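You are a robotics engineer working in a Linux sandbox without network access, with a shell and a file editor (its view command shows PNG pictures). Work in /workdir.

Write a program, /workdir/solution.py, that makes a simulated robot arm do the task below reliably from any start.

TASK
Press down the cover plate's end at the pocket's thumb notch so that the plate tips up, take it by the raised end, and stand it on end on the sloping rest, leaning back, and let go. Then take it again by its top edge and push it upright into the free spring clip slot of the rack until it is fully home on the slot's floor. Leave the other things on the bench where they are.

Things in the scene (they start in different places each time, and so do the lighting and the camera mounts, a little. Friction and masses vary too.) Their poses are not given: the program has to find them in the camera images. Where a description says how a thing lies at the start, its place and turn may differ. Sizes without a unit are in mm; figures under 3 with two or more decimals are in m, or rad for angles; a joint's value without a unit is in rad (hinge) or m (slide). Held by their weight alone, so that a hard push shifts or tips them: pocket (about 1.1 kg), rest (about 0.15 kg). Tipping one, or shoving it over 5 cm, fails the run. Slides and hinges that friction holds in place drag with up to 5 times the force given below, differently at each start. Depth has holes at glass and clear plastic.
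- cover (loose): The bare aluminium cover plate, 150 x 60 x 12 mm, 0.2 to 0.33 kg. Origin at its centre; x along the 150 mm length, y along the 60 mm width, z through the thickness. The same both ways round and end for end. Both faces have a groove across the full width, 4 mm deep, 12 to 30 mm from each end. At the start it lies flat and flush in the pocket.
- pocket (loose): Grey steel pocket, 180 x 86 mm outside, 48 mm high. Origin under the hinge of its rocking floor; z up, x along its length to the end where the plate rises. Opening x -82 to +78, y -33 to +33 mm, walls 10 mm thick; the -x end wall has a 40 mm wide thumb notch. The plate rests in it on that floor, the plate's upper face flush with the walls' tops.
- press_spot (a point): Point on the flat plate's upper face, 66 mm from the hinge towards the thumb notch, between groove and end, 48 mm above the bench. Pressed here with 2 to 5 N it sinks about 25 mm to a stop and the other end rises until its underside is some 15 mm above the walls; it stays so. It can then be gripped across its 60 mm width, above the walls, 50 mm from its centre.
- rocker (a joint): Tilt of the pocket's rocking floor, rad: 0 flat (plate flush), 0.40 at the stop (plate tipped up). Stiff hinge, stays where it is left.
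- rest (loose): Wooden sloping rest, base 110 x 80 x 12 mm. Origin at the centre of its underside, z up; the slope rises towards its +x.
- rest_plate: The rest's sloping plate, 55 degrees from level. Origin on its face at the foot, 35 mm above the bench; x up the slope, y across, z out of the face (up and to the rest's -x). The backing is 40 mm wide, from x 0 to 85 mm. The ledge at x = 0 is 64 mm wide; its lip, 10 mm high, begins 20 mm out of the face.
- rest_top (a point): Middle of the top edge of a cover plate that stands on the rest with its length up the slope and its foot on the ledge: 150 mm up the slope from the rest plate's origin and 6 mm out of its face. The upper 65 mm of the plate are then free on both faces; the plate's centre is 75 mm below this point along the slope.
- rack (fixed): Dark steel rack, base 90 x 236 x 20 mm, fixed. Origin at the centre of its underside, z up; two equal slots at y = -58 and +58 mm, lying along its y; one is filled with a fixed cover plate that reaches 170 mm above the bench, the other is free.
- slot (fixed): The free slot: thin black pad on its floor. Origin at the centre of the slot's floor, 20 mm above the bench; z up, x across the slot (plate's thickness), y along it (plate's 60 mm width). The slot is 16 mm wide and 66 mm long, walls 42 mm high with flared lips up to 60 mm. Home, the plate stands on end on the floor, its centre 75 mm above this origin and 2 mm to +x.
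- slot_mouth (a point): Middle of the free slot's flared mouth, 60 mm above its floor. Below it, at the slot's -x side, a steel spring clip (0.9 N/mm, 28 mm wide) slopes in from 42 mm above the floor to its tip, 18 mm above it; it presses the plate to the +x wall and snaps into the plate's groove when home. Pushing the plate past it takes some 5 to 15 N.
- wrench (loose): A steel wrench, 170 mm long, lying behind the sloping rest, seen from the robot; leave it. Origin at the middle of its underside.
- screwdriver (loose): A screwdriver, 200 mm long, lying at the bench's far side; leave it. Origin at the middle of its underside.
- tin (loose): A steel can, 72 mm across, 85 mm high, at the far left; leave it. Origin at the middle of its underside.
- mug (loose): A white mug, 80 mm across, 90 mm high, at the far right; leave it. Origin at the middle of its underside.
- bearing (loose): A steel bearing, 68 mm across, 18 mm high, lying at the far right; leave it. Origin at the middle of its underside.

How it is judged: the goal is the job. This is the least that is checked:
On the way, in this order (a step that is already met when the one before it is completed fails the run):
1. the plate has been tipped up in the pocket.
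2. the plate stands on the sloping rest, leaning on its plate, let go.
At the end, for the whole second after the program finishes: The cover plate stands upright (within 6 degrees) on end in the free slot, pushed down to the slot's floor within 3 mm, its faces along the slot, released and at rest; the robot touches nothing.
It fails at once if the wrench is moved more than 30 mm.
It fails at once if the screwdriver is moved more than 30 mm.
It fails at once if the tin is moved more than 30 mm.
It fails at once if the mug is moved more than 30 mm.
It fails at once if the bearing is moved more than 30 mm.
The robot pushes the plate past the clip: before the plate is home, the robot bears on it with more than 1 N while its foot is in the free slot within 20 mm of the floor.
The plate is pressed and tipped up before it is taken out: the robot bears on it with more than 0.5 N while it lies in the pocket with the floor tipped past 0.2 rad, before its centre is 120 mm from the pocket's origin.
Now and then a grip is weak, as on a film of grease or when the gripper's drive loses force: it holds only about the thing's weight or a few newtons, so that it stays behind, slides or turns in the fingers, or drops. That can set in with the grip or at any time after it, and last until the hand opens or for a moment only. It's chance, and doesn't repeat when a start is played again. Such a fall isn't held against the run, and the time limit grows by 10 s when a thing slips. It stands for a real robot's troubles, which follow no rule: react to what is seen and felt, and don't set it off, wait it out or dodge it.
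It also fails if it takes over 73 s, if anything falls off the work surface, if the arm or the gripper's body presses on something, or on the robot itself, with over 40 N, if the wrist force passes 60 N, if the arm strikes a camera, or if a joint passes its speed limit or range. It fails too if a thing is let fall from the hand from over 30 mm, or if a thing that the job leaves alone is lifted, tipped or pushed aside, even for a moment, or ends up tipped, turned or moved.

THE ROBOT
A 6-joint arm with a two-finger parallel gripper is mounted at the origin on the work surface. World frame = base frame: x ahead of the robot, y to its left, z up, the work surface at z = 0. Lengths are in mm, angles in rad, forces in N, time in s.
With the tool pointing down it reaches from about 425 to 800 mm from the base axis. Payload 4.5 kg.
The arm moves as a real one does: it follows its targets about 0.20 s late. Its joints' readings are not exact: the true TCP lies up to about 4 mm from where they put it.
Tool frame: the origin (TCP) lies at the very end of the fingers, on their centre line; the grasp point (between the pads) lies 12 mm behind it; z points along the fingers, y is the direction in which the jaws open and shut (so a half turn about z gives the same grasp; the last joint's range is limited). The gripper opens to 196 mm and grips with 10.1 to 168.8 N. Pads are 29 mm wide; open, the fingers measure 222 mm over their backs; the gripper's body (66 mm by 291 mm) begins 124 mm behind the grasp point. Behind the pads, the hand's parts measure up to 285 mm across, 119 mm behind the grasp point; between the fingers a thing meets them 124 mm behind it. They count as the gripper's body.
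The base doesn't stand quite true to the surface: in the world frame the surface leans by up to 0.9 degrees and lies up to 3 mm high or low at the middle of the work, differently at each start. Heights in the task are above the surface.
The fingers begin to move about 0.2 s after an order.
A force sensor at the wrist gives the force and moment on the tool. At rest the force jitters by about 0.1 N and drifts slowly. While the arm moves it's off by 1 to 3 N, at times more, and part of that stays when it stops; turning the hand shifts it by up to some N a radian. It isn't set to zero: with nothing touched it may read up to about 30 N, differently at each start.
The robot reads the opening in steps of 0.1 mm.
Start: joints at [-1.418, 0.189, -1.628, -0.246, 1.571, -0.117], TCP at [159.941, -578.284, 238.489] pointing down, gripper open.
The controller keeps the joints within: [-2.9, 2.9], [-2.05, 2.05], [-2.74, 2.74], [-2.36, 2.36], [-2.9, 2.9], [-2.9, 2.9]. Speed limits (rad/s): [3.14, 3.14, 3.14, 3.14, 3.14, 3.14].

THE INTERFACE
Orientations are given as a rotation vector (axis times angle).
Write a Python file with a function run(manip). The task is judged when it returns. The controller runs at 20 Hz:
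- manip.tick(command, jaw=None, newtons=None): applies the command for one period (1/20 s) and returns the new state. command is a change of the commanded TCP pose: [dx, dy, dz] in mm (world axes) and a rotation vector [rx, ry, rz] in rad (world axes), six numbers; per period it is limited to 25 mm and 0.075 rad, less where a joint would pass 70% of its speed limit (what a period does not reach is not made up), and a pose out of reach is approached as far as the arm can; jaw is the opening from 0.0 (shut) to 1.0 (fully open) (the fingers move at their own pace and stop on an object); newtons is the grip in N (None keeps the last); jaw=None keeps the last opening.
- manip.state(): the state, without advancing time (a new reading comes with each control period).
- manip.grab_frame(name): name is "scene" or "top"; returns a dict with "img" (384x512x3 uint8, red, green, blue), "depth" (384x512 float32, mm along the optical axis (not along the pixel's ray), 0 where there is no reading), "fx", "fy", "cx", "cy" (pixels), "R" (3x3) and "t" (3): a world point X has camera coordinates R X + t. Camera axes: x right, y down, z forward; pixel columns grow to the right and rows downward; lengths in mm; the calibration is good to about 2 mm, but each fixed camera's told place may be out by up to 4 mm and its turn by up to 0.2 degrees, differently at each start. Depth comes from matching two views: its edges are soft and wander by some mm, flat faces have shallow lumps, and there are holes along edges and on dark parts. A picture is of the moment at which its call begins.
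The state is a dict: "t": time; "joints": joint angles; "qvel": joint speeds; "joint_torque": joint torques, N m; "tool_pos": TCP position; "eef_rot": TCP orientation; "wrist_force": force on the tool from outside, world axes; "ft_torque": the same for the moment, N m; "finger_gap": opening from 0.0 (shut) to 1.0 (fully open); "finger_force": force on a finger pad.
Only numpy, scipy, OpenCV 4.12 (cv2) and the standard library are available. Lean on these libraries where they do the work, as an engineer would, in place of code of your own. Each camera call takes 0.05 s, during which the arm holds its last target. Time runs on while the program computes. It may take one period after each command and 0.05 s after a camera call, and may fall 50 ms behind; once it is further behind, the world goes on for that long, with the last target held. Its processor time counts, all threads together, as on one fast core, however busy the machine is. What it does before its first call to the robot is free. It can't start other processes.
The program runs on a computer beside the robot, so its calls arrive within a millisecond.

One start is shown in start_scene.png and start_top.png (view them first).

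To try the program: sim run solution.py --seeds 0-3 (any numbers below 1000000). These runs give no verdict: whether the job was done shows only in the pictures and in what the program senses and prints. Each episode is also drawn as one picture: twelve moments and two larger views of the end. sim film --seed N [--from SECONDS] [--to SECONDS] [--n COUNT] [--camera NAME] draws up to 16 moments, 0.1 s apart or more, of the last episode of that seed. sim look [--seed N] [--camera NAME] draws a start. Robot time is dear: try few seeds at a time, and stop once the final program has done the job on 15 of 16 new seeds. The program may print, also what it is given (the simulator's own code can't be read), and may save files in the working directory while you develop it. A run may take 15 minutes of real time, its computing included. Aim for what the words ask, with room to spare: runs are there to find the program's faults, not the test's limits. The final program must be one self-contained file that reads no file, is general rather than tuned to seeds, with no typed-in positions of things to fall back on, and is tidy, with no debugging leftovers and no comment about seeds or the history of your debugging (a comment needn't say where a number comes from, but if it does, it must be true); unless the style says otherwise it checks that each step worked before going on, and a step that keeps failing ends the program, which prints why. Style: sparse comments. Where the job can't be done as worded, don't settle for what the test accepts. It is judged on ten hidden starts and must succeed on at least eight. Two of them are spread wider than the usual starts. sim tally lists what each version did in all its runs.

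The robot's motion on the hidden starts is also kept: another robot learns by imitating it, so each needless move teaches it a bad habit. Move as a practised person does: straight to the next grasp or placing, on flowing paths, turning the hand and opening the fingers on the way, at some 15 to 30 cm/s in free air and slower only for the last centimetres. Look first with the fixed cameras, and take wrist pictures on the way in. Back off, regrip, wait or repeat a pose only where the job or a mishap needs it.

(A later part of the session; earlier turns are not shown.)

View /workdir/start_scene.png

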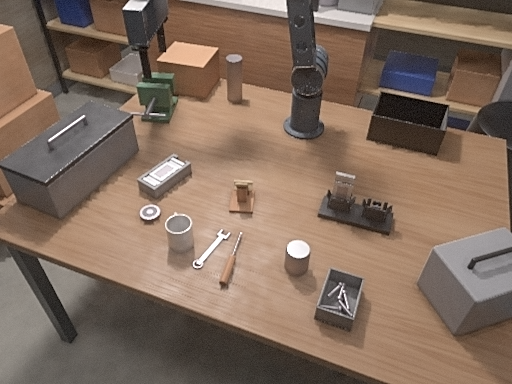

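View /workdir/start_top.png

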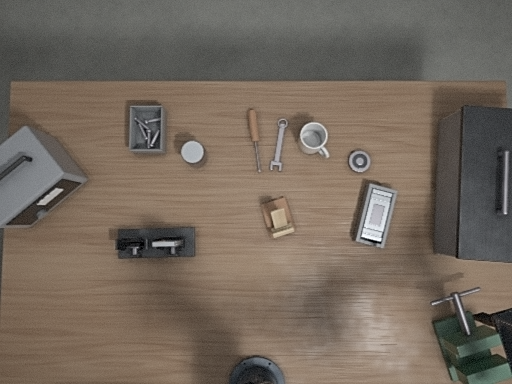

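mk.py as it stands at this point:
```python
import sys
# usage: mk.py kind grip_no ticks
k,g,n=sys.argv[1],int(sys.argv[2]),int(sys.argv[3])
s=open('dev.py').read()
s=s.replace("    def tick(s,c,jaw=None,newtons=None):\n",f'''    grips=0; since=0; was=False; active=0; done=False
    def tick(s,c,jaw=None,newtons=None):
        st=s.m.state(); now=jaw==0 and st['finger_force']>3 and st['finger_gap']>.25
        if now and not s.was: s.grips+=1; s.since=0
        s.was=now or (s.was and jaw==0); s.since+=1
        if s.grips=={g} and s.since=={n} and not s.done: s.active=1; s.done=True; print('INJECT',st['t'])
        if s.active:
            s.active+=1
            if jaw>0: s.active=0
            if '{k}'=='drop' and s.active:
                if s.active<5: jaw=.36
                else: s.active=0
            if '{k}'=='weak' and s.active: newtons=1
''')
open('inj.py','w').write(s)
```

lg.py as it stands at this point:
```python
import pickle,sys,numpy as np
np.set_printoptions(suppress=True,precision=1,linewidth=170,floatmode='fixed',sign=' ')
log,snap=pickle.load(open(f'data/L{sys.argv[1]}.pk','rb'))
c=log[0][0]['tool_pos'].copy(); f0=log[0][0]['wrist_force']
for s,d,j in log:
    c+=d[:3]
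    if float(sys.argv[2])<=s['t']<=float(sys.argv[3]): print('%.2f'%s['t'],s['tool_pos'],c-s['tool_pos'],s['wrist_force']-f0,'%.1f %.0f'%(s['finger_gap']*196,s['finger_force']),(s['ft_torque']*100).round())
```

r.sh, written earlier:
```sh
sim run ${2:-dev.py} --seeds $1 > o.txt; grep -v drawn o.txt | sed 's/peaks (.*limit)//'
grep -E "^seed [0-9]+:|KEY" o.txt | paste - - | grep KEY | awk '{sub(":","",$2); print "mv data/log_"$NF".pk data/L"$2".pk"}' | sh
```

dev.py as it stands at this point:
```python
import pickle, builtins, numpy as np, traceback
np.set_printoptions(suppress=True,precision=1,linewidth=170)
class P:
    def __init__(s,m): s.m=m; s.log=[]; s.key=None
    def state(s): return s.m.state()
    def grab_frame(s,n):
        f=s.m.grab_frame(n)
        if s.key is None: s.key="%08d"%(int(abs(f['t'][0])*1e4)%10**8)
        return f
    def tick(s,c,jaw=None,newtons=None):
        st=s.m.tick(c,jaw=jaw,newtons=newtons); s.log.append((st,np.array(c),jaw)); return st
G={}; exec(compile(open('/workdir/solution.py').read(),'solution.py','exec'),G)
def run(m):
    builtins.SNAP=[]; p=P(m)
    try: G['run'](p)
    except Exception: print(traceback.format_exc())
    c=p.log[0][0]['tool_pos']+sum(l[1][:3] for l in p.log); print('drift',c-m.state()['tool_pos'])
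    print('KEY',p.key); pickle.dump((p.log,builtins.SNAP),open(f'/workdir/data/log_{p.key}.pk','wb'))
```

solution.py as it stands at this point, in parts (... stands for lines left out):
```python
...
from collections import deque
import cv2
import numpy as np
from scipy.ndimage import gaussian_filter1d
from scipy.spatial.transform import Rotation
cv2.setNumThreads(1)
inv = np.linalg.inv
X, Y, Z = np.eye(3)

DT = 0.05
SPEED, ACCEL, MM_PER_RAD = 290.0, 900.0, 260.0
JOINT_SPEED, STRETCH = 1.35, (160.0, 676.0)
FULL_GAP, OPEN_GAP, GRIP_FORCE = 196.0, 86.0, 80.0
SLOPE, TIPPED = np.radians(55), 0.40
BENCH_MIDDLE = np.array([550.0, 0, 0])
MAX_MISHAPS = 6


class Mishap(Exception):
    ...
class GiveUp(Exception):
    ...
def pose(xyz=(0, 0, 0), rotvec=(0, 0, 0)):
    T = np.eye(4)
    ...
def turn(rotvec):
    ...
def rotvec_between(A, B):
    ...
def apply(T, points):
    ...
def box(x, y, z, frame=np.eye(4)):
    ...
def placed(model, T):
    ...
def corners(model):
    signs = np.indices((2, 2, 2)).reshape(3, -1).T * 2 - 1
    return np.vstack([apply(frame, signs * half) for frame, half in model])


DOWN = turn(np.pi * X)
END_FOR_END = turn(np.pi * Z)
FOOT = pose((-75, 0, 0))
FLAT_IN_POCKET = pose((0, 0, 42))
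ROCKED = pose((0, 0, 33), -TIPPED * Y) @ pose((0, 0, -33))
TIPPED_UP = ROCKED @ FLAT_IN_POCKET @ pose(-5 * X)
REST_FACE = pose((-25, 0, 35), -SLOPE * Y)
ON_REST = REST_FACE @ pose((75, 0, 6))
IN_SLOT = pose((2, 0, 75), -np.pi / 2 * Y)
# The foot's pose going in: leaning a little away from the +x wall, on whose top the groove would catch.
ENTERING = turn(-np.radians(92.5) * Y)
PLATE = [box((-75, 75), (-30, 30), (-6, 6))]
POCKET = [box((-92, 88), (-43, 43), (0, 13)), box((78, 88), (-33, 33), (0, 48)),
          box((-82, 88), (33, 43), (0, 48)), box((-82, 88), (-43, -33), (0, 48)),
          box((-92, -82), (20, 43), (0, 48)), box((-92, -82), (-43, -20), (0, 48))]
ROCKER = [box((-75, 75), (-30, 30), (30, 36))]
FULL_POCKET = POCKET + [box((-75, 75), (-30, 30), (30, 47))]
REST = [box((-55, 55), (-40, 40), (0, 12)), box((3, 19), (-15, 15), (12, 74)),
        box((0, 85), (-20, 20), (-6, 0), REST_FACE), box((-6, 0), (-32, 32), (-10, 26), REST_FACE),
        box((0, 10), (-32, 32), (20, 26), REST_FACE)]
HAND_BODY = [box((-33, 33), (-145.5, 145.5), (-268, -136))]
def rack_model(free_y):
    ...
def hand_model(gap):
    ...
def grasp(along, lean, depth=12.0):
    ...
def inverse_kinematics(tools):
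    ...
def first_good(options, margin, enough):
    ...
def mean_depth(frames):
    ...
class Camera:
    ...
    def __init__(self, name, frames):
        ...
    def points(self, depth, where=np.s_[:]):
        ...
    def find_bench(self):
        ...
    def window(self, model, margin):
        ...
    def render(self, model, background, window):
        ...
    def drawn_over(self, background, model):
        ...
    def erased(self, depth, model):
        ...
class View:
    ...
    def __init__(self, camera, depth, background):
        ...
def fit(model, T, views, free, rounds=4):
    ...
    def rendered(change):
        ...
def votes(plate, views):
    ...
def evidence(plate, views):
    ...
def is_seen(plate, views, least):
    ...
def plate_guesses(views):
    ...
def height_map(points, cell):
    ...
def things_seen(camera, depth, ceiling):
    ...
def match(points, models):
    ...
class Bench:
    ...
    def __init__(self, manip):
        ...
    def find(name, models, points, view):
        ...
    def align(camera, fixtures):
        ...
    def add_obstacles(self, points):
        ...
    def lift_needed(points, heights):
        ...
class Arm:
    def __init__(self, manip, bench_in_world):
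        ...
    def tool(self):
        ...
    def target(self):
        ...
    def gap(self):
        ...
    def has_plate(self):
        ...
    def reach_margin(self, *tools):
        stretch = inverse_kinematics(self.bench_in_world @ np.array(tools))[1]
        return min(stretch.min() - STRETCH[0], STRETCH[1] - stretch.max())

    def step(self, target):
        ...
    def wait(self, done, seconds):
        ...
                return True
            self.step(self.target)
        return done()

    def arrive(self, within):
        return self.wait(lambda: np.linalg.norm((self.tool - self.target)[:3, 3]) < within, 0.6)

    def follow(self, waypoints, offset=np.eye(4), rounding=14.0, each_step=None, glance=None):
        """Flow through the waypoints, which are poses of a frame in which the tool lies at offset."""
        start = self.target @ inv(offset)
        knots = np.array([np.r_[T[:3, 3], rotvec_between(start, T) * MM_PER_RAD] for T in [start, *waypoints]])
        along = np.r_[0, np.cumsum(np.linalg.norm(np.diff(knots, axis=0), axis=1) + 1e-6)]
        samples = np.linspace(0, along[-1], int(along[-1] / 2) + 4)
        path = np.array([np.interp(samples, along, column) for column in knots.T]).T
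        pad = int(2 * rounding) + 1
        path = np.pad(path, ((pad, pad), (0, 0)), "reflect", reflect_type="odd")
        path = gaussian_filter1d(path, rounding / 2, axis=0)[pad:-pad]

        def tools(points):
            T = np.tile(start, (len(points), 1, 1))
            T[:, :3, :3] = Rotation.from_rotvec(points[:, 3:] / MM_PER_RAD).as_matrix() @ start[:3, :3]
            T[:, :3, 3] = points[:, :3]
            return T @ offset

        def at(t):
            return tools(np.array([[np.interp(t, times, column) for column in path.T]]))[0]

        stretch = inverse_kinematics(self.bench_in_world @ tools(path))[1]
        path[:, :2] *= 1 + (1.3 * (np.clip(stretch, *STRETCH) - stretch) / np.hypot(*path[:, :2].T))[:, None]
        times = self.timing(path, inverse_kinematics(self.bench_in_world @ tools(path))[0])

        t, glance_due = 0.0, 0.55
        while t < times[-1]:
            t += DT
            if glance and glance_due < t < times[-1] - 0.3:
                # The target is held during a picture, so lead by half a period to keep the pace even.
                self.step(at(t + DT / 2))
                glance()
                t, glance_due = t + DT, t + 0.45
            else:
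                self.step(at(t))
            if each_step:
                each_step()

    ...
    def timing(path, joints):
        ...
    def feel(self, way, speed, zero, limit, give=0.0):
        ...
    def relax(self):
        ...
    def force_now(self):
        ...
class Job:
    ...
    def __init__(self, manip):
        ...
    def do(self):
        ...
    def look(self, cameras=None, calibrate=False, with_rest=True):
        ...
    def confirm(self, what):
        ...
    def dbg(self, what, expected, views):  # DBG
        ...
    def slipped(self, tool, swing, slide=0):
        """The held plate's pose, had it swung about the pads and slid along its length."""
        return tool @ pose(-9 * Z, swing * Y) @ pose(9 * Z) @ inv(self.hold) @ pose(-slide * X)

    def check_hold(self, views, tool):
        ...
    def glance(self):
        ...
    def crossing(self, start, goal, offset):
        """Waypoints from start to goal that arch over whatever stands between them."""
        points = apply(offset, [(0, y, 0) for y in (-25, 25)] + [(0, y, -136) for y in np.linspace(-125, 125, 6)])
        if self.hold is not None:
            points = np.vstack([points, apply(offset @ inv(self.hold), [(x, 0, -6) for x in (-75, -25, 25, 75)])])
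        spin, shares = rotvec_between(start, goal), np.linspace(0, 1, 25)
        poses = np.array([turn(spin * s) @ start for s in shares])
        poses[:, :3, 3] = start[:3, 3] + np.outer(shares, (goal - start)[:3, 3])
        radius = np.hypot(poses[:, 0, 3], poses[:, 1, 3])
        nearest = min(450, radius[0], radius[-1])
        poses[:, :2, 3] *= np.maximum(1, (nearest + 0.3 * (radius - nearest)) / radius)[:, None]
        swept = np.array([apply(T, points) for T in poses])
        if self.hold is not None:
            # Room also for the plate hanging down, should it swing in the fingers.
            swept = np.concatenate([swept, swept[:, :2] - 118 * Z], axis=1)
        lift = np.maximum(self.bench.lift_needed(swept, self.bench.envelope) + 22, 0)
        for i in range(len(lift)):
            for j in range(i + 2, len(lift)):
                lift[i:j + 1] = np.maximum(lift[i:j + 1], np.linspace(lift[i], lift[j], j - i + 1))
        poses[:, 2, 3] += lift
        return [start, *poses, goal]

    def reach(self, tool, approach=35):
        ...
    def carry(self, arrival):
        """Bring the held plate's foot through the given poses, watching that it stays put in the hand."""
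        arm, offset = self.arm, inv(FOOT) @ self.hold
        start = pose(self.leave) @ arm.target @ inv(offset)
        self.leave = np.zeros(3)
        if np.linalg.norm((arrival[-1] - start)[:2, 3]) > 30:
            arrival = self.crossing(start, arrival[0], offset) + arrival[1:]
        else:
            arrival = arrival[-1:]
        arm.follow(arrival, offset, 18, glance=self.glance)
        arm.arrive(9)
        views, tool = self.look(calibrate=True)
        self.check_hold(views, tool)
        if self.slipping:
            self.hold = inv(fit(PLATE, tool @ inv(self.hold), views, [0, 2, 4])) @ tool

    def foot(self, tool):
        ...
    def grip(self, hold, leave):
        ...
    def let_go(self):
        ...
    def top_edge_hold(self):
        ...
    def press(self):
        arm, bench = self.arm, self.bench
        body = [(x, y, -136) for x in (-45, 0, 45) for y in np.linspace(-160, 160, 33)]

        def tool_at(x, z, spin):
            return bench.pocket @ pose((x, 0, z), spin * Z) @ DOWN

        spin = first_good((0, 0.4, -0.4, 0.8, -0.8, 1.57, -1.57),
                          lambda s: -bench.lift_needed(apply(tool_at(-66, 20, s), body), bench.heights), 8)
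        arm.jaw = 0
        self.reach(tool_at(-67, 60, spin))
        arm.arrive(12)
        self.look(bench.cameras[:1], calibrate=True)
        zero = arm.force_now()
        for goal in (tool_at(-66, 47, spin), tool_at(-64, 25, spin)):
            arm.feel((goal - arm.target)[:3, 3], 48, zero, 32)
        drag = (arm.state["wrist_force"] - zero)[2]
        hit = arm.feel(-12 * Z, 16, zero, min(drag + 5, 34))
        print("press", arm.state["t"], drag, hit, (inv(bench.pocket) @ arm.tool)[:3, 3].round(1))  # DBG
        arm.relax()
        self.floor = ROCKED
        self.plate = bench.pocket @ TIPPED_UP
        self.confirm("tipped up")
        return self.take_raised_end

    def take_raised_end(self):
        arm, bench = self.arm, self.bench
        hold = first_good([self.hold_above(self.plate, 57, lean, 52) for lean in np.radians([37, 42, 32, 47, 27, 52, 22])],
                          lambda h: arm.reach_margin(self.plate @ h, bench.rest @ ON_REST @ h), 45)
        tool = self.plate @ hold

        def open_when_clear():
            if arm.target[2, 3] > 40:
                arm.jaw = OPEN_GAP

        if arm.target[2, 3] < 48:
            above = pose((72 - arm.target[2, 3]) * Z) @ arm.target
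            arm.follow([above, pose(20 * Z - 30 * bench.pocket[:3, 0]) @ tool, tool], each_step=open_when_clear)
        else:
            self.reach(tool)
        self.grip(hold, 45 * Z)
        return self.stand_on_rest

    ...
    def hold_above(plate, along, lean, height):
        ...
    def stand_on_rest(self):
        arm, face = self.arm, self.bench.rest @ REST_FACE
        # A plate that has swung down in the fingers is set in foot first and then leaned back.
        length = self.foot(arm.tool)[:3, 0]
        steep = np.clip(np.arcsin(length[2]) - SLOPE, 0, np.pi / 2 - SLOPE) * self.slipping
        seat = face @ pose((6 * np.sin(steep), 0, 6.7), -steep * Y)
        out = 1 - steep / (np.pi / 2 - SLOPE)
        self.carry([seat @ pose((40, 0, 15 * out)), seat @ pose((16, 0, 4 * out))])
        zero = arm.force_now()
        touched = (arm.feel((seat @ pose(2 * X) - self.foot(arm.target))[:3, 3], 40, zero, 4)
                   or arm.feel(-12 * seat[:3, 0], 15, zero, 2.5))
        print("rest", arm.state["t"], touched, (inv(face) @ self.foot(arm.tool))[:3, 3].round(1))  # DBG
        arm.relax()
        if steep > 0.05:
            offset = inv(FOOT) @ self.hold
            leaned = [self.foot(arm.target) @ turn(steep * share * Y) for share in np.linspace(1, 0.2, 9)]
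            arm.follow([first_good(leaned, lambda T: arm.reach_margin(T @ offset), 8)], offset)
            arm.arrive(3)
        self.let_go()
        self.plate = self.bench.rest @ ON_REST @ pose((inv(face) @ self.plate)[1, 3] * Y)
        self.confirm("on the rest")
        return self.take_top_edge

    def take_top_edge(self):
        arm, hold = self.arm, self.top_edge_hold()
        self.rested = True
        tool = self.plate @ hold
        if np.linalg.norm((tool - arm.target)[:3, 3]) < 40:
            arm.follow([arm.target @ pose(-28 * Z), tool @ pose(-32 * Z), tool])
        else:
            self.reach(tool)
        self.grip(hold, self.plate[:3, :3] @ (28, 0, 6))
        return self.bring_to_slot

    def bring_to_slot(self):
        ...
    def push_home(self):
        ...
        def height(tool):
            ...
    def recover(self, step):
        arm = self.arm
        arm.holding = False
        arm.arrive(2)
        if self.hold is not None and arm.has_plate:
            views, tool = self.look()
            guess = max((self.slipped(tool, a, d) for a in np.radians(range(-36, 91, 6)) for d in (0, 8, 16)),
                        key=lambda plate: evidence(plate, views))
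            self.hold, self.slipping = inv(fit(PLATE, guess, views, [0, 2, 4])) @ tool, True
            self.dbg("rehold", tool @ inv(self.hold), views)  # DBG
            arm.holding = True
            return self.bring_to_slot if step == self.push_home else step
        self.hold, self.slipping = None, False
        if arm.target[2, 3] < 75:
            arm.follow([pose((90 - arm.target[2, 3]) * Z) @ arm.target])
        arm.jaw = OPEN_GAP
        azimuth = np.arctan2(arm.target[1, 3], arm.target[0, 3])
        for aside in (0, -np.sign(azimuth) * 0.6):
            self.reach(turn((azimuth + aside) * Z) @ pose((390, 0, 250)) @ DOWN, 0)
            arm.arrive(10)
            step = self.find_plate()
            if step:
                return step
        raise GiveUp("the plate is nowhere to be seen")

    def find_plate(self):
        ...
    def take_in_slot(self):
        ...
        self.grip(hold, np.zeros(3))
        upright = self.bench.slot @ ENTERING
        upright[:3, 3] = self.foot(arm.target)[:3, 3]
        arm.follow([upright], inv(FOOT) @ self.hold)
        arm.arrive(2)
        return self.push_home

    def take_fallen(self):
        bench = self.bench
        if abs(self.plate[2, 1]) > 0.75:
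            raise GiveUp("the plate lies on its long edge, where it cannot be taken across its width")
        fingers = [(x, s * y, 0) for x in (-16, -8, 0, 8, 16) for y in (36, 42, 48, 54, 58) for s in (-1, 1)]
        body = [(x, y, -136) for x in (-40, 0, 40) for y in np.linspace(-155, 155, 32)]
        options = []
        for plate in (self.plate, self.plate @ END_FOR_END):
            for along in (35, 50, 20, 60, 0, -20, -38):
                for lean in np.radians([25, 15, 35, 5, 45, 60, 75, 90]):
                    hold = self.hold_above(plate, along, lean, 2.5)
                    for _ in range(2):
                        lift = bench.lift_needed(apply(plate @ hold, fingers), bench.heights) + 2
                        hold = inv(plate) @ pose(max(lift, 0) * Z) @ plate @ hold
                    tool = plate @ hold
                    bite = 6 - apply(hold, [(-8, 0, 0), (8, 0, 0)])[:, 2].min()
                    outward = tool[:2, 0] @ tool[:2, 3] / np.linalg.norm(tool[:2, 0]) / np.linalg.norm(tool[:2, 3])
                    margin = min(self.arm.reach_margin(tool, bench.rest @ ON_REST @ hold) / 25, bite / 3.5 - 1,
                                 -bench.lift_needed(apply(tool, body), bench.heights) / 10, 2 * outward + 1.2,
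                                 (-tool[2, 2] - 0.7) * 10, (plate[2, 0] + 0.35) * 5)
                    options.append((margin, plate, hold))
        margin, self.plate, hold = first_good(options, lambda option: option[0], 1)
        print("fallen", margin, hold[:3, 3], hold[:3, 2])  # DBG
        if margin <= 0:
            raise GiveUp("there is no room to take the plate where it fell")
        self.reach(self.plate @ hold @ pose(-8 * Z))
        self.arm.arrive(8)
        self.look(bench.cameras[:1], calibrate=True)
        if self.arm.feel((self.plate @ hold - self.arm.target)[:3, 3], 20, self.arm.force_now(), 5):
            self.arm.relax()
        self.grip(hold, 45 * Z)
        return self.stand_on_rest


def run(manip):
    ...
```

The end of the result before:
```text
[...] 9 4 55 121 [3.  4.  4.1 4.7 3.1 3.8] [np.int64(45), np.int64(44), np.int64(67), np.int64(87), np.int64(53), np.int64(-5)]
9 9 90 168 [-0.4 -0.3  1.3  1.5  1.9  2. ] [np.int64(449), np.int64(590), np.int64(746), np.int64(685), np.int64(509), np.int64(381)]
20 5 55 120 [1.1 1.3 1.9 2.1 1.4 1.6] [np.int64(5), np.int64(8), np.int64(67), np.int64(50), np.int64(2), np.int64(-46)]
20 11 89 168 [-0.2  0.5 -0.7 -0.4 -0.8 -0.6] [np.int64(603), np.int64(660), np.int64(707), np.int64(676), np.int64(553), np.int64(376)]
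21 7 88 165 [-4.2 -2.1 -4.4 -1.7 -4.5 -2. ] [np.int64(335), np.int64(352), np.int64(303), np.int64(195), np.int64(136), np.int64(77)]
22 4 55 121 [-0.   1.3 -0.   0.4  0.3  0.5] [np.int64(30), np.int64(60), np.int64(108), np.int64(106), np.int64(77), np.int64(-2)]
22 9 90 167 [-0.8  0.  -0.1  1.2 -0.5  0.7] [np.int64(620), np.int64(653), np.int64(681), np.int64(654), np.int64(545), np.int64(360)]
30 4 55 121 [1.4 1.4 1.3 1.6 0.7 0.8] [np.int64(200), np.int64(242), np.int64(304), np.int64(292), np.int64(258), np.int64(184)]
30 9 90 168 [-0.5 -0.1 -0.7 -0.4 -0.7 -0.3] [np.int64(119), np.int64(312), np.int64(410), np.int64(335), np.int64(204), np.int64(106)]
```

```bash
cd /workdir; python3 - <<'E'
s=open('solution.py').read()
def rep(a,b,n=1):
    global s
    assert s.count(a)>=1,a
    s=s.replace(a,b)
rep('''        stretch = inverse_kinematics(self.bench_in_world @ np.array(tools))[1]
        return min(stretch.min() - STRETCH[0], STRETCH[1] - stretch.max())
''','''        """Roughly how many mm the poses keep from the elbow's and the wrist's limits."""
        joints, stretch = inverse_kinematics(self.bench_in_world @ np.array(tools))
        wrist = (np.array([2.25, 2.7, 2.3]) - abs(joints[:, 3:])).min()
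        return min(stretch.min() - STRETCH[0], STRETCH[1] - stretch.max(), 150 * wrist)
''')
rep('''    def follow(self, waypoints''','''    def settle(self):
        self.arrive(2)
        if not self.arrive(4):
            self.world_target = pose(self.state["tool_pos"], self.state["eef_rot"])

    def follow(self, waypoints''')
rep('''        arm.holding = False
        arm.arrive(2)
''','''        arm.holding = False
        arm.settle()
''')
rep('''        if self.slipping:
            self.hold = inv(fit(PLATE, tool @ inv(self.hold), views, [0, 2, 4])) @ tool
''','''        pads = tool @ PADS
        swung = fit(placed(PLATE, inv(PADS) @ inv(self.hold)), pads, views, [4], 3)
        print("swing", np.degrees((inv(pads) @ swung)[0, 2]))  # DBG
        if np.linalg.norm(rotvec_between(pads, swung)) > np.radians(5):
            raise Mishap("the plate turned in the fingers")
''')
rep("tool @ pose(-9 * Z, swing * Y) @ pose(9 * Z) @ inv(self.hold)","tool @ PADS @ turn(swing * Y) @ inv(PADS) @ inv(self.hold)")
rep("FOOT = pose((-75, 0, 0))\n","FOOT = pose((-75, 0, 0))\nPADS = pose((0, 0, -9))\n")
rep('''        arm.relax()
        if steep > 0.05:
''','''        arm.relax()
        if not touched or abs((inv(seat) @ self.foot(arm.tool))[0, 3]) > 12:
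            arm.follow([pose(25 * seat[:3, 0]) @ arm.target])
            raise Mishap("the plate's foot did not find the ledge")
        if steep > 0.05:
''')
a=s.index("    def take_fallen("); b=s.index("def run(")
s=s[:a]+'''    def fallen_grasps(self):
        """(margin for taking, margin for standing on the rest, plate, hold); 1 is ample and 0 is none."""
        arm, bench = self.arm, self.bench
        fingers = [(x, s * y, 0) for x in (-16, -8, 0, 8, 16) for y in (36, 42, 48, 54, 58) for s in (-1, 1)]
        body = [(x, y, -136) for x in (-40, 0, 40) for y in np.linspace(-155, 155, 32)]
        for plate in (self.plate, self.plate @ END_FOR_END):
            for along in (40, 55, 20, 0, -20, -38, -55):
                for lean in np.radians([25, 35, 15, 45, 0, 60, 75, 90]):
                    hold = self.hold_above(plate, along, lean, 2.5)
                    lift = bench.lift_needed(apply(plate @ hold, fingers), bench.heights) + 2
                    hold = inv(plate) @ pose(max(lift, 0) * Z) @ plate @ hold
                    tool = plate @ hold
                    bite = 6 - apply(hold, [(-14.5, 0, 0), (14.5, 0, 0)])[:, 2].min()
                    taking = min(arm.reach_margin(tool) / 20, bite / 3.5 - 1, (-tool[2, 2] - 0.7) * 15,
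                                 -bench.lift_needed(apply(tool, body), bench.heights) / 10)
                    standing = min(arm.reach_margin(bench.rest @ ON_REST @ hold) / 20, (along + 45) / 7,
                                   (plate[2, 0] + 0.35) * 5)
                    yield taking, standing, plate, hold

    def take_fallen(self):
        arm = self.arm
        if abs(self.plate[2, 1]) > 0.75:
            raise GiveUp("the plate lies on its long edge, where it cannot be taken across its width")
        options = list(self.fallen_grasps())
        direct = [option for option in options if min(option[:2]) > 0.3]
        taking, _, self.plate, hold = (first_good(direct, lambda option: min(option[:2]), 0.7) if direct
                                       else first_good(options, lambda option: option[0], 0.7))
        print("fallen", len(direct), taking, hold[:3, 3], hold[:3, 2])  # DBG
        if taking <= 0:
            raise GiveUp("there is no room to take the plate where it fell")
        self.reach(self.plate @ hold @ pose(-8 * Z))
        arm.arrive(8)
        self.look(self.bench.cameras[:1], calibrate=True)
        if arm.feel((self.plate @ hold - arm.target)[:3, 3], 20, arm.force_now(), 5):
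            arm.relax()
        self.grip(hold, 45 * Z)
        return self.stand_on_rest if direct else self.lay_in_the_open

    def lay_in_the_open(self):
        """Set the plate down where it can be taken again in a grasp that suits the rest."""
        arm, bench = self.arm, self.bench
        outline = [(x, y, 0) for x in range(-60, 61, 20) for y in (-20, 20)]
        spots = [turn(a * Z) @ pose((r, 0, 6)) for a in np.arange(-0.8, 0.81, 0.05) for r in range(430, 621, 20)]
        spots = [T for T in spots if bench.lift_needed(apply(T, outline), bench.envelope) < 0
                 and arm.reach_margin(T @ self.hold, T @ grasp(40, 0.5)) > 20]
        if not spots:
            raise GiveUp("there is no free place to lay the plate down")
        spot = min(spots, key=lambda T: np.linalg.norm((T - self.plate)[:3, 3]))
        self.carry([pose(z * Z) @ spot @ FOOT for z in (45, 14)])
        arm.feel(-22 * Z, 20, arm.force_now(), 3)
        arm.relax()
        self.let_go()
        self.plate = spot
        self.confirm("on the bench")
        return self.take_fallen


'''+s[b:]
open('solution.py','w').write(s)
E
python3 mk.py drop 2 24; sh r.sh 5 inj.py | grep -v "^    hold"; python3 mk.py drop 1 26; sh r.sh 7 inj.py| grep -v "^    hold"; python3 mk.py weak 1 3; sh r.sh 6 inj.py; ls -t pics | head -3
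```

```text
seed 5: stopped at 25.14 s: the force at the wrist passed 60 N (25.14 s, 0.55 s of it while the program computed)
  : {'wrist_N': 68.84, 'joint_speed': 0.43}
  printed:
    calib 2.9833 [-2.8 -0.  -0.7]
    press 4.3833 5.853726346161135 True [-63.7  -1.2  20.6]
    tipped up 4.48 630 56
    calib 9.1333 [ 2.  -0.8 -0.7]
    swing 1.5529037936568215
    rest 9.8333 True [ 1.8 -0.2  6.9]
    on the rest 10.23 179 8
    INJECT 13.8833
    14.2 s: the plate slipped out of the fingers.
    found 16.18 1003 81
    [[  0.9   0.3  -0.  648. ]
     [ -0.3   0.9  -0.  238.8]
     [ -0.    0.    1.    4.7]
     [  0.    0.    0.    1. ]]
    fallen 6 0.7054890651042864 [34.9  0.5  6.2] [-0.4 -0.  -0.9]
    calib 18.9083 [ 1.3 -0.2  0.5]
    19.9 s: the fingers missed the plate.
    found 22.46 1138 101
    [[ -1.   -0.1   0.  647.8]
     [  0.1  -1.   -0.  255. ]
     [  0.   -0.    1.    4.6]
     [  0.    0.    0.    1. ]]
    fallen 4 0.7835403613596807 [34.7  0.3  5.9] [-0.4 -0.  -0.9]
1 run
seed 7: ran (25.9 s, 0.45 s of it while the program computed)
  : {'wrist_N': 16.15, 'joint_speed': 0.46}
  printed:
    calib 2.6 [-1.6 -2.9 -2.5]
    press 3.8 4.602062492682899 True [-63.7  -0.2  22.4]
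    tipped up 3.9 475 35
    INJECT 6.95
    7.2 s: the plate slipped out of the fingers.
    found 8.8 1282 35
    [[  -1.    -0.1    0.1  547.6]
     [   0.1   -1.    -0.  -157. ]
     [   0.1   -0.     1.    11. ]
     [   0.     0.     0.     1. ]]
    fallen 4 1.1066718465611474 [32.   0.6  5.6] [-0.6 -0.  -0.8]
    calib 11.0 [-0.1 -0.6  1.1]
    calib 14.75 [-0.2  1.1 -1.5]
    swing 1.214687514128134
    rest 15.55 True [-0.4  0.1  6.7]
    on the rest 15.95 266 18
    calib 21.8 [-0.7  0.8  0.3]
    swing -0.49837952611916236
    slot 23.65 True [3.  0.2 2.3]
    in the slot 24.55 521 10
    The plate is home.
    drift [-1.2 -0.1  7.3]
    KEY 00054625
1 run
seed 6: ran (21.74 s, 0.19 s of it while the program computed)
  : {'wrist_N': 18.68, 'joint_speed': 0.41}
  printed:
    calib 4.6417 [-0.5 -0.9  1.4]
    press 6.0917 8.544631610961991 True [-63.1  -0.2  21.1]
    tipped up 6.19 545 29
    INJECT 8.0417
    hold -50 22 8.54 59 109
    8.5 s: the plate turned in the fingers.
    rehold 8.99 607 17
    hold 496 117 9.64 497 1
    hold 467 183 10.09 472 5
    hold 447 241 10.54 451 4
    calib 11.4917 [-0.3  0.2 -0.2]
    hold 276 106 11.49 295 19
    swing 1.656458839178067
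    rest 12.3917 True [ 0.6 -0.6  5.7]
    on the rest 13.59 455 29
    hold 13 -4 15.39 16 3
    hold 185 -10 15.84 191 6
    hold 374 206 16.29 377 3
    hold 456 280 16.74 474 18
    calib 17.2917 [-0.1 -0.2  1.1]
    hold 463 281 17.29 471 8
    swing 2.3890159693687845
    slot 19.4917 True [ 3.8 -0.9 -1.5]
    in the slot 20.39 320 10
    The plate is home.
    drift [-1.1  0.5  7. ]
    KEY 00178268
1 run
film_51_6.png
film_50_7.png
film_49_5.png
```

```bash
cd /workdir; python3 lg.py 5 18.4 20.0 ; ls data/log*; sim film --seed 5 --from 18 --to 25.1 --n 8 --camera top;  cp pics/$(ls -t pics | head -1) pics/f.png; python3 - <<'E'
import pickle,glob
from solution import *
np.set_printoptions(suppress=True,precision=1,linewidth=170)
E
```

View /workdir/pics/film_49_5.png

View /workdir/pics/film_51_6.png

```text
18.43 [ 448.3  226.8  169.2] [ 33.8   8.2 -25.4] [-0.1 -1.8  0.7] 86.1 0 [-124.0  -30.0   41.0]
18.48 [ 457.1  228.9  162.7] [ 33.8   8.3 -25.4] [ 1.1 -4.5  0.5] 86.1 0 [-126.0  -30.0   40.0]
18.53 [ 465.9  230.9  156.2] [ 33.8   8.3 -25.5] [-0.0 -2.7 -1.1] 86.1 0 [-125.0  -32.0   37.0]
18.58 [ 474.7  232.9  149.7] [ 33.9   8.3 -25.5] [ 0.6 -2.2 -0.9] 86.1 0 [-124.0  -31.0   34.0]
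18.63 [ 483.5  235.0  143.2] [ 33.9   8.3 -25.5] [-1.9 -1.6 -0.5] 86.1 0 [-126.0  -31.0   33.0]
18.68 [ 492.4  237.0  136.7] [ 33.9   8.3 -25.5] [-1.2 -1.5 -0.3] 86.1 0 [-126.0  -32.0   30.0]
18.73 [ 501.2  239.0  130.2] [ 33.9   8.3 -25.5] [-0.6 -2.2  0.7] 86.1 0 [-127.0  -31.0   28.0]
18.78 [ 510.0  241.1  123.7] [ 33.9   8.3 -25.4] [-0.1 -1.2  0.1] 86.1 0 [-128.0  -32.0   26.0]
18.83 [ 518.9  243.1  117.2] [ 33.9   8.3 -25.4] [-1.3 -1.2 -0.1] 86.1 0 [-126.0  -31.0   24.0]
18.88 [ 527.7  245.2  110.7] [ 33.9   8.3 -25.4] [-2.2 -1.0  1.2] 86.1 0 [-127.0  -33.0   21.0]
18.93 [ 536.5  247.2  104.1] [ 33.9   8.3 -25.4] [-1.3 -0.3 -0.3] 86.1 0 [-129.0  -33.0   19.0]
18.98 [ 545.4  249.2   97.6] [ 33.8   8.3 -25.5] [-0.4 -0.6 -0.3] 86.1 0 [-130.0  -33.0   17.0]
19.03 [ 554.2  251.3   91.1] [ 33.5   8.3 -25.8] [-1.0 -0.3 -0.1] 86.1 0 [-129.0  -33.0   13.0]
19.08 [ 563.0  253.3   84.5] [ 31.8   8.1 -26.2] [-0.8 -1.3  0.0] 86.1 0 [-131.0  -36.0   10.0]
19.13 [ 571.6  255.3   77.8] [ 28.1   7.5 -26.6] [-0.4 -0.6  0.2] 86.1 0 [-129.0  -39.0    7.0]
19.18 [ 579.5  257.2   71.0] [ 23.2   6.9 -27.5] [-0.1  0.1 -0.3] 86.1 0 [-129.0  -44.0    5.0]
19.23 [ 586.4  258.9   64.0] [ 18.1   6.3 -29.4] [ 1.3 -1.1  0.4] 86.1 0 [-131.0  -47.0    2.0]
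19.28 [ 592.1  260.5   56.7] [ 13.0   5.5 -29.9] [ 0.7 -1.0  0.5] 86.1 0 [-133.0  -48.0   -0.0]
19.33 [ 596.4  261.9   49.0] [  8.8   4.7 -27.8] [ 0.1 -1.3 -0.2] 86.1 0 [-130.0  -48.0   -2.0]
19.38 [ 599.3  263.0   41.2] [  6.0   3.9 -23.2] [ 0.6 -1.2 -0.0] 86.1 0 [-128.0  -44.0   -3.0]
19.43 [ 601.1  263.8   34.1] [  4.1   3.2 -17.5] [ 0.3 -1.4 -0.2] 86.1 0 [-132.0  -41.0   -3.0]
19.48 [ 602.3  264.3   28.2] [  3.0   2.7 -11.7] [-0.1 -0.4 -1.5] 86.1 0 [-133.0  -39.0   -3.0]
19.53 [ 603.2  264.8   24.0] [ 2.1  2.3 -7.4] [-0.2 -1.2 -1.9] 86.1 0 [-134.0  -37.0   -2.0]
19.58 [ 603.9  265.1   21.2] [ 1.4  1.9 -4.7] [-0.7 -1.1 -1.1] 86.1 0 [-134.0  -36.0   -3.0]
19.68 [ 604.9  265.9   18.7] [ 0.2  1.3 -3.2] [-0.4 -0.6 -0.1] 86.1 0 [-133.0  -36.0   -3.0]
19.73 [ 605.2  266.2   18.1] [-0.3  1.1 -3.5] [-0.6 -0.9  0.7] 86.1 0 [-132.0  -35.0   -3.0]
19.78 [ 605.4  266.4   17.6] [-0.8  0.9 -4.0] [-0.2 -1.0  0.1] 86.1 0 [-133.0  -34.0   -4.0]
19.83 [ 605.7  266.7   17.0] [-1.2  0.7 -4.4] [-0.7 -1.1  0.4] 86.1 0 [-133.0  -33.0   -2.0]
19.88 [ 605.8  267.0   16.4] [-1.6  0.6 -4.8] [-0.2 -1.0  0.4] 86.1 0 [-132.0  -34.0   -2.0]
19.93 [ 605.6  267.2   15.5] [-1.6  0.5 -4.8] [-0.3 -1.5  0.5] 86.1 0 [-133.0  -33.0   -3.0]
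19.98 [ 605.3  267.3   14.4] [-1.4  0.5 -4.7] [-0.8 -1.3  0.4] 86.1 0 [-134.0  -32.0   -2.0]
picture: /workdir/pics/part_5_5.png
ls: cannot access 'data/log*': No such file or directory
```

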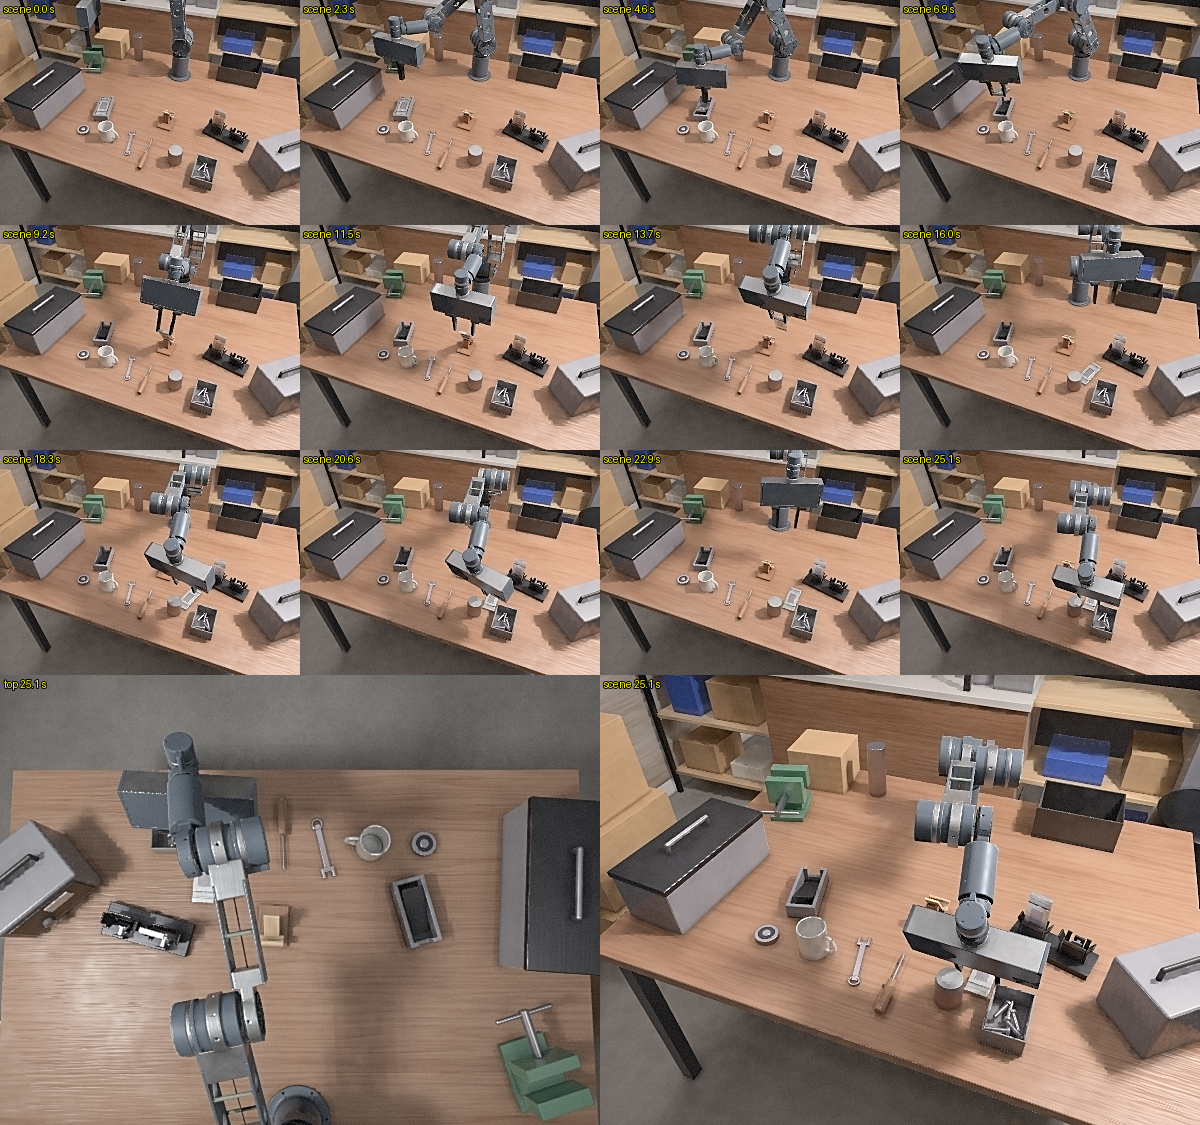

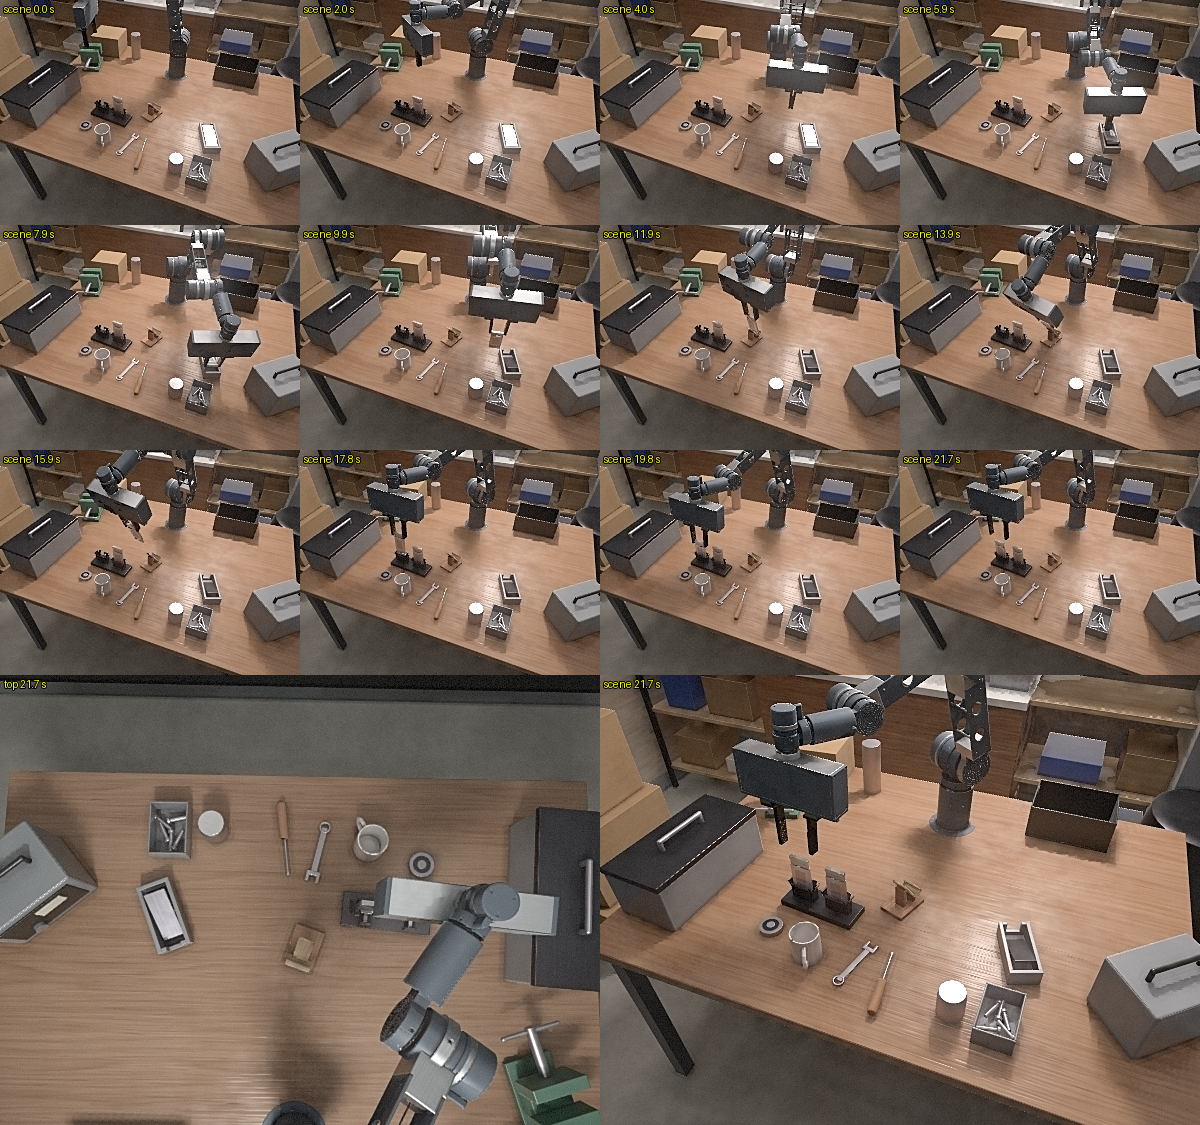

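```bash
cd /workdir; python3 - <<'E'
s=open('solution.py').read()
def rep(a,b,n=1):
    global s
    assert s.count(a)>=1,a
    s=s.replace(a,b)
rep('''        fingers = [(x, s * y, 0) for x in (-16, -8, 0, 8, 16) for y in (36, 42, 48, 54, 58) for s in (-1, 1)]
''','''        fingers = np.array([(x, s * y, z) for z in range(0, -136, -10) for x in (-16, -8, 0, 8, 16)
                            for y in (35, 40, 45, 50, 56) for s in (-1, 1)])
''')
rep("196.0, 86.0","196.0, 82.0")
rep('''        self.reach(self.plate @ hold @ pose(-8 * Z))
        arm.arrive(8)
        self.look(self.bench.cameras[:1], calibrate=True)
        if arm.feel((self.plate @ hold - arm.target)[:3, 3], 20, arm.force_now(), 5):
            arm.relax()
''','''        tool = self.plate @ hold
        arm.follow(self.crossing(arm.target, pose(60 * Z) @ tool, np.eye(4)) + [pose(16 * Z) @ tool])
        arm.arrive(8)
        self.look(self.bench.cameras[:1], calibrate=True)
        if arm.feel((tool - arm.target)[:3, 3], 25, arm.force_now(), 4):
            arm.relax()
            if arm.tool[2, 3] > tool[2, 3] + 4:
                raise Mishap("a finger met something on its way down")
''')
rep('''        points = apply(offset, [(0, y, 0) for y in (-25, 25)] + [(0, y, -136) for y in np.linspace(-125, 125, 6)])
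''','''        points = apply(offset, [(0, y, z) for z in (0, -65) for y in (-25, 25)]
                       + [(0, y, -136) for y in np.linspace(-125, 125, 6)])
''')
rep("        if arm.target[2, 3] < 75:\n            arm.follow([pose((90 - arm.target[2, 3]) * Z) @ arm.target])","        if arm.target[2, 3] < 90:\n            arm.follow([pose((110 - arm.target[2, 3]) * Z) @ arm.target])")
open('solution.py','w').write(s)
s=open('dev.py').read()
s=s.replace("except Exception: print(traceback.format_exc())","except BaseException: print(traceback.format_exc())").replace("c-m.state()['tool_pos']","c-p.log[-1][0]['tool_pos']")
open('dev.py','w').write(s)
E
python3 mk.py drop 2 24; sh r.sh 5 inj.py | grep -v "^    hold"; python3 mk.py drop 2 28; sh r.sh 12 inj.py| grep -v "^    hold"; python3 mk.py drop 1 18; sh r.sh 14 inj.py| grep -v "^    hold"; ls -t pics | head -3
```

```text
seed 5: ran (33.78 s, 0.33 s of it while the program computed)
  : {'wrist_N': 20.03, 'joint_speed': 0.46}
  printed:
    calib 2.9583 [-2.7  0.5 -0.4]
    press 4.3583 6.204141651838752 True [-63.7  -1.3  20.7]
    tipped up 4.46 640 46
    calib 9.0583 [ 1.8 -0.6 -0.9]
    swing 1.3686714026270301
    rest 9.8083 True [ 1.4 -0.1  6.7]
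    on the rest 10.21 174 7
    INJECT 13.8083
    14.2 s: the plate slipped out of the fingers.
    found 16.11 1010 71
    [[ -1.   -0.3  -0.  647. ]
     [  0.3  -1.   -0.  243.9]
     [ -0.   -0.    1.    4.5]
     [  0.    0.    0.    1. ]]
    fallen 4 0.8949679685919932 [-6.9  0.2  7.4] [-0.6 -0.  -0.8]
    calib 18.6333 [ 0.1 -1.8  0.6]
    calib 23.1333 [ 0.7  1.2 -0.6]
    swing 1.0323591303566333
    rest 23.9833 True [-0.4 -0.   6.8]
    on the rest 24.38 552 19
    calib 29.6333 [2.1 0.7 0.8]
    swing -0.8574120692918971
    slot 31.5333 True [2.3 0.9 1.3]
    in the slot 32.43 487 3
    The plate is home.
    drift [-1.3 -0.1 17.2]
    KEY 00039722
1 run
seed 12: ran (17.15 s, 0.4 s of it while the program computed)
  : {'wrist_N': 23.04, 'joint_speed': 0.43}
  printed:
    calib 2.9583 [-2.1  2.2 -3. ]
    press 4.2083 5.88548746071548 True [-63.5  -0.8  21.9]
    tipped up 4.31 662 59
    calib 8.4083 [ 0.1 -0.6  0.5]
    swing 1.1399885918245556
    rest 9.1583 True [ 1.6 -0.4  6.7]
    on the rest 9.56 79 4
    INJECT 13.3083
    13.6 s: the plate slipped out of the fingers.
    found 15.61 1327 5
    [[ -0.3  -0.9   0.4 662.4]
     [  1.   -0.2   0.1 356.8]
     [ -0.    0.4   0.9  18.4]
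     [  0.    0.    0.    1. ]]
    fallen 0 -0.49437055246587236 [-58.   -9.1   8. ] [-0.3 -0.  -1. ]
    Stopped: there is no room to take the plate where it fell.
    drift [-6.6 -2.1 -2.9]
    KEY 00089042
1 run
seed 14: ran (36.6 s, 0.65 s of it while the program computed)
  : {'wrist_N': 39.62, 'joint_speed': 0.43}
  printed:
    calib 2.6167 [-0.4  2.7  2. ]
    press 4.0167 5.135566603942253 True [-63.6  -0.8  21.3]
    tipped up 4.12 573 92
    INJECT 6.6667
    7.0 s: the plate slipped out of the fingers.
    found 8.72 1042 69
    [[  -1.    -0.1   -0.   502.2]
     [   0.1   -1.    -0.1 -269.4]
     [  -0.    -0.1    1.     5.3]
     [   0.     0.     0.     1. ]]
    fallen 1 0.5043391675669728 [13.2  1.2  9.1] [-0.6 -0.  -0.8]
    calib 10.7083 [-0.5 -0.3  1. ]
    11.9 s: the fingers missed the plate.
    found 15.21 981 69
    [[  -1.    -0.1   -0.   503. ]
     [   0.1   -1.     0.  -248.1]
     [  -0.     0.     1.     5.3]
     [   0.     0.     0.     1. ]]
    fallen 2 1.2050624117576691 [48.3 -0.3  6.6] [-0.6 -0.  -0.8]
    calib 17.175 [ 0.1  0.7 -0.4]
    18.3 s: the fingers missed the plate.
    found 20.68 951 78
    [[  -1.    -0.2   -0.   504.4]
     [   0.2   -1.    -0.  -262. ]
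     [  -0.    -0.     1.     5.1]
     [   0.     0.     0.     1. ]]
    fallen 1 1.1201172771036711 [13.2  0.3  6.9] [-0.6 -0.  -0.8]
    calib 22.55 [-0.5 -0.5  0.5]
    calib 26.75 [ 1.3 -0.4 -1.6]
    swing 1.2847715024451278
    rest 27.4 True [-1.3  2.9  7.2]
    on the rest 27.8 530 16
    calib 32.65 [-0.6  0.3  0.8]
    swing -0.344349680972097
    slot 34.35 True [1.3 3.4 1.7]
    in the slot 35.25 409 13
    The plate is home.
    drift [-0.9 -0.  17.3]
    KEY 00203425
1 run
film_54_14.png
film_53_12.png
film_52_5.png
```

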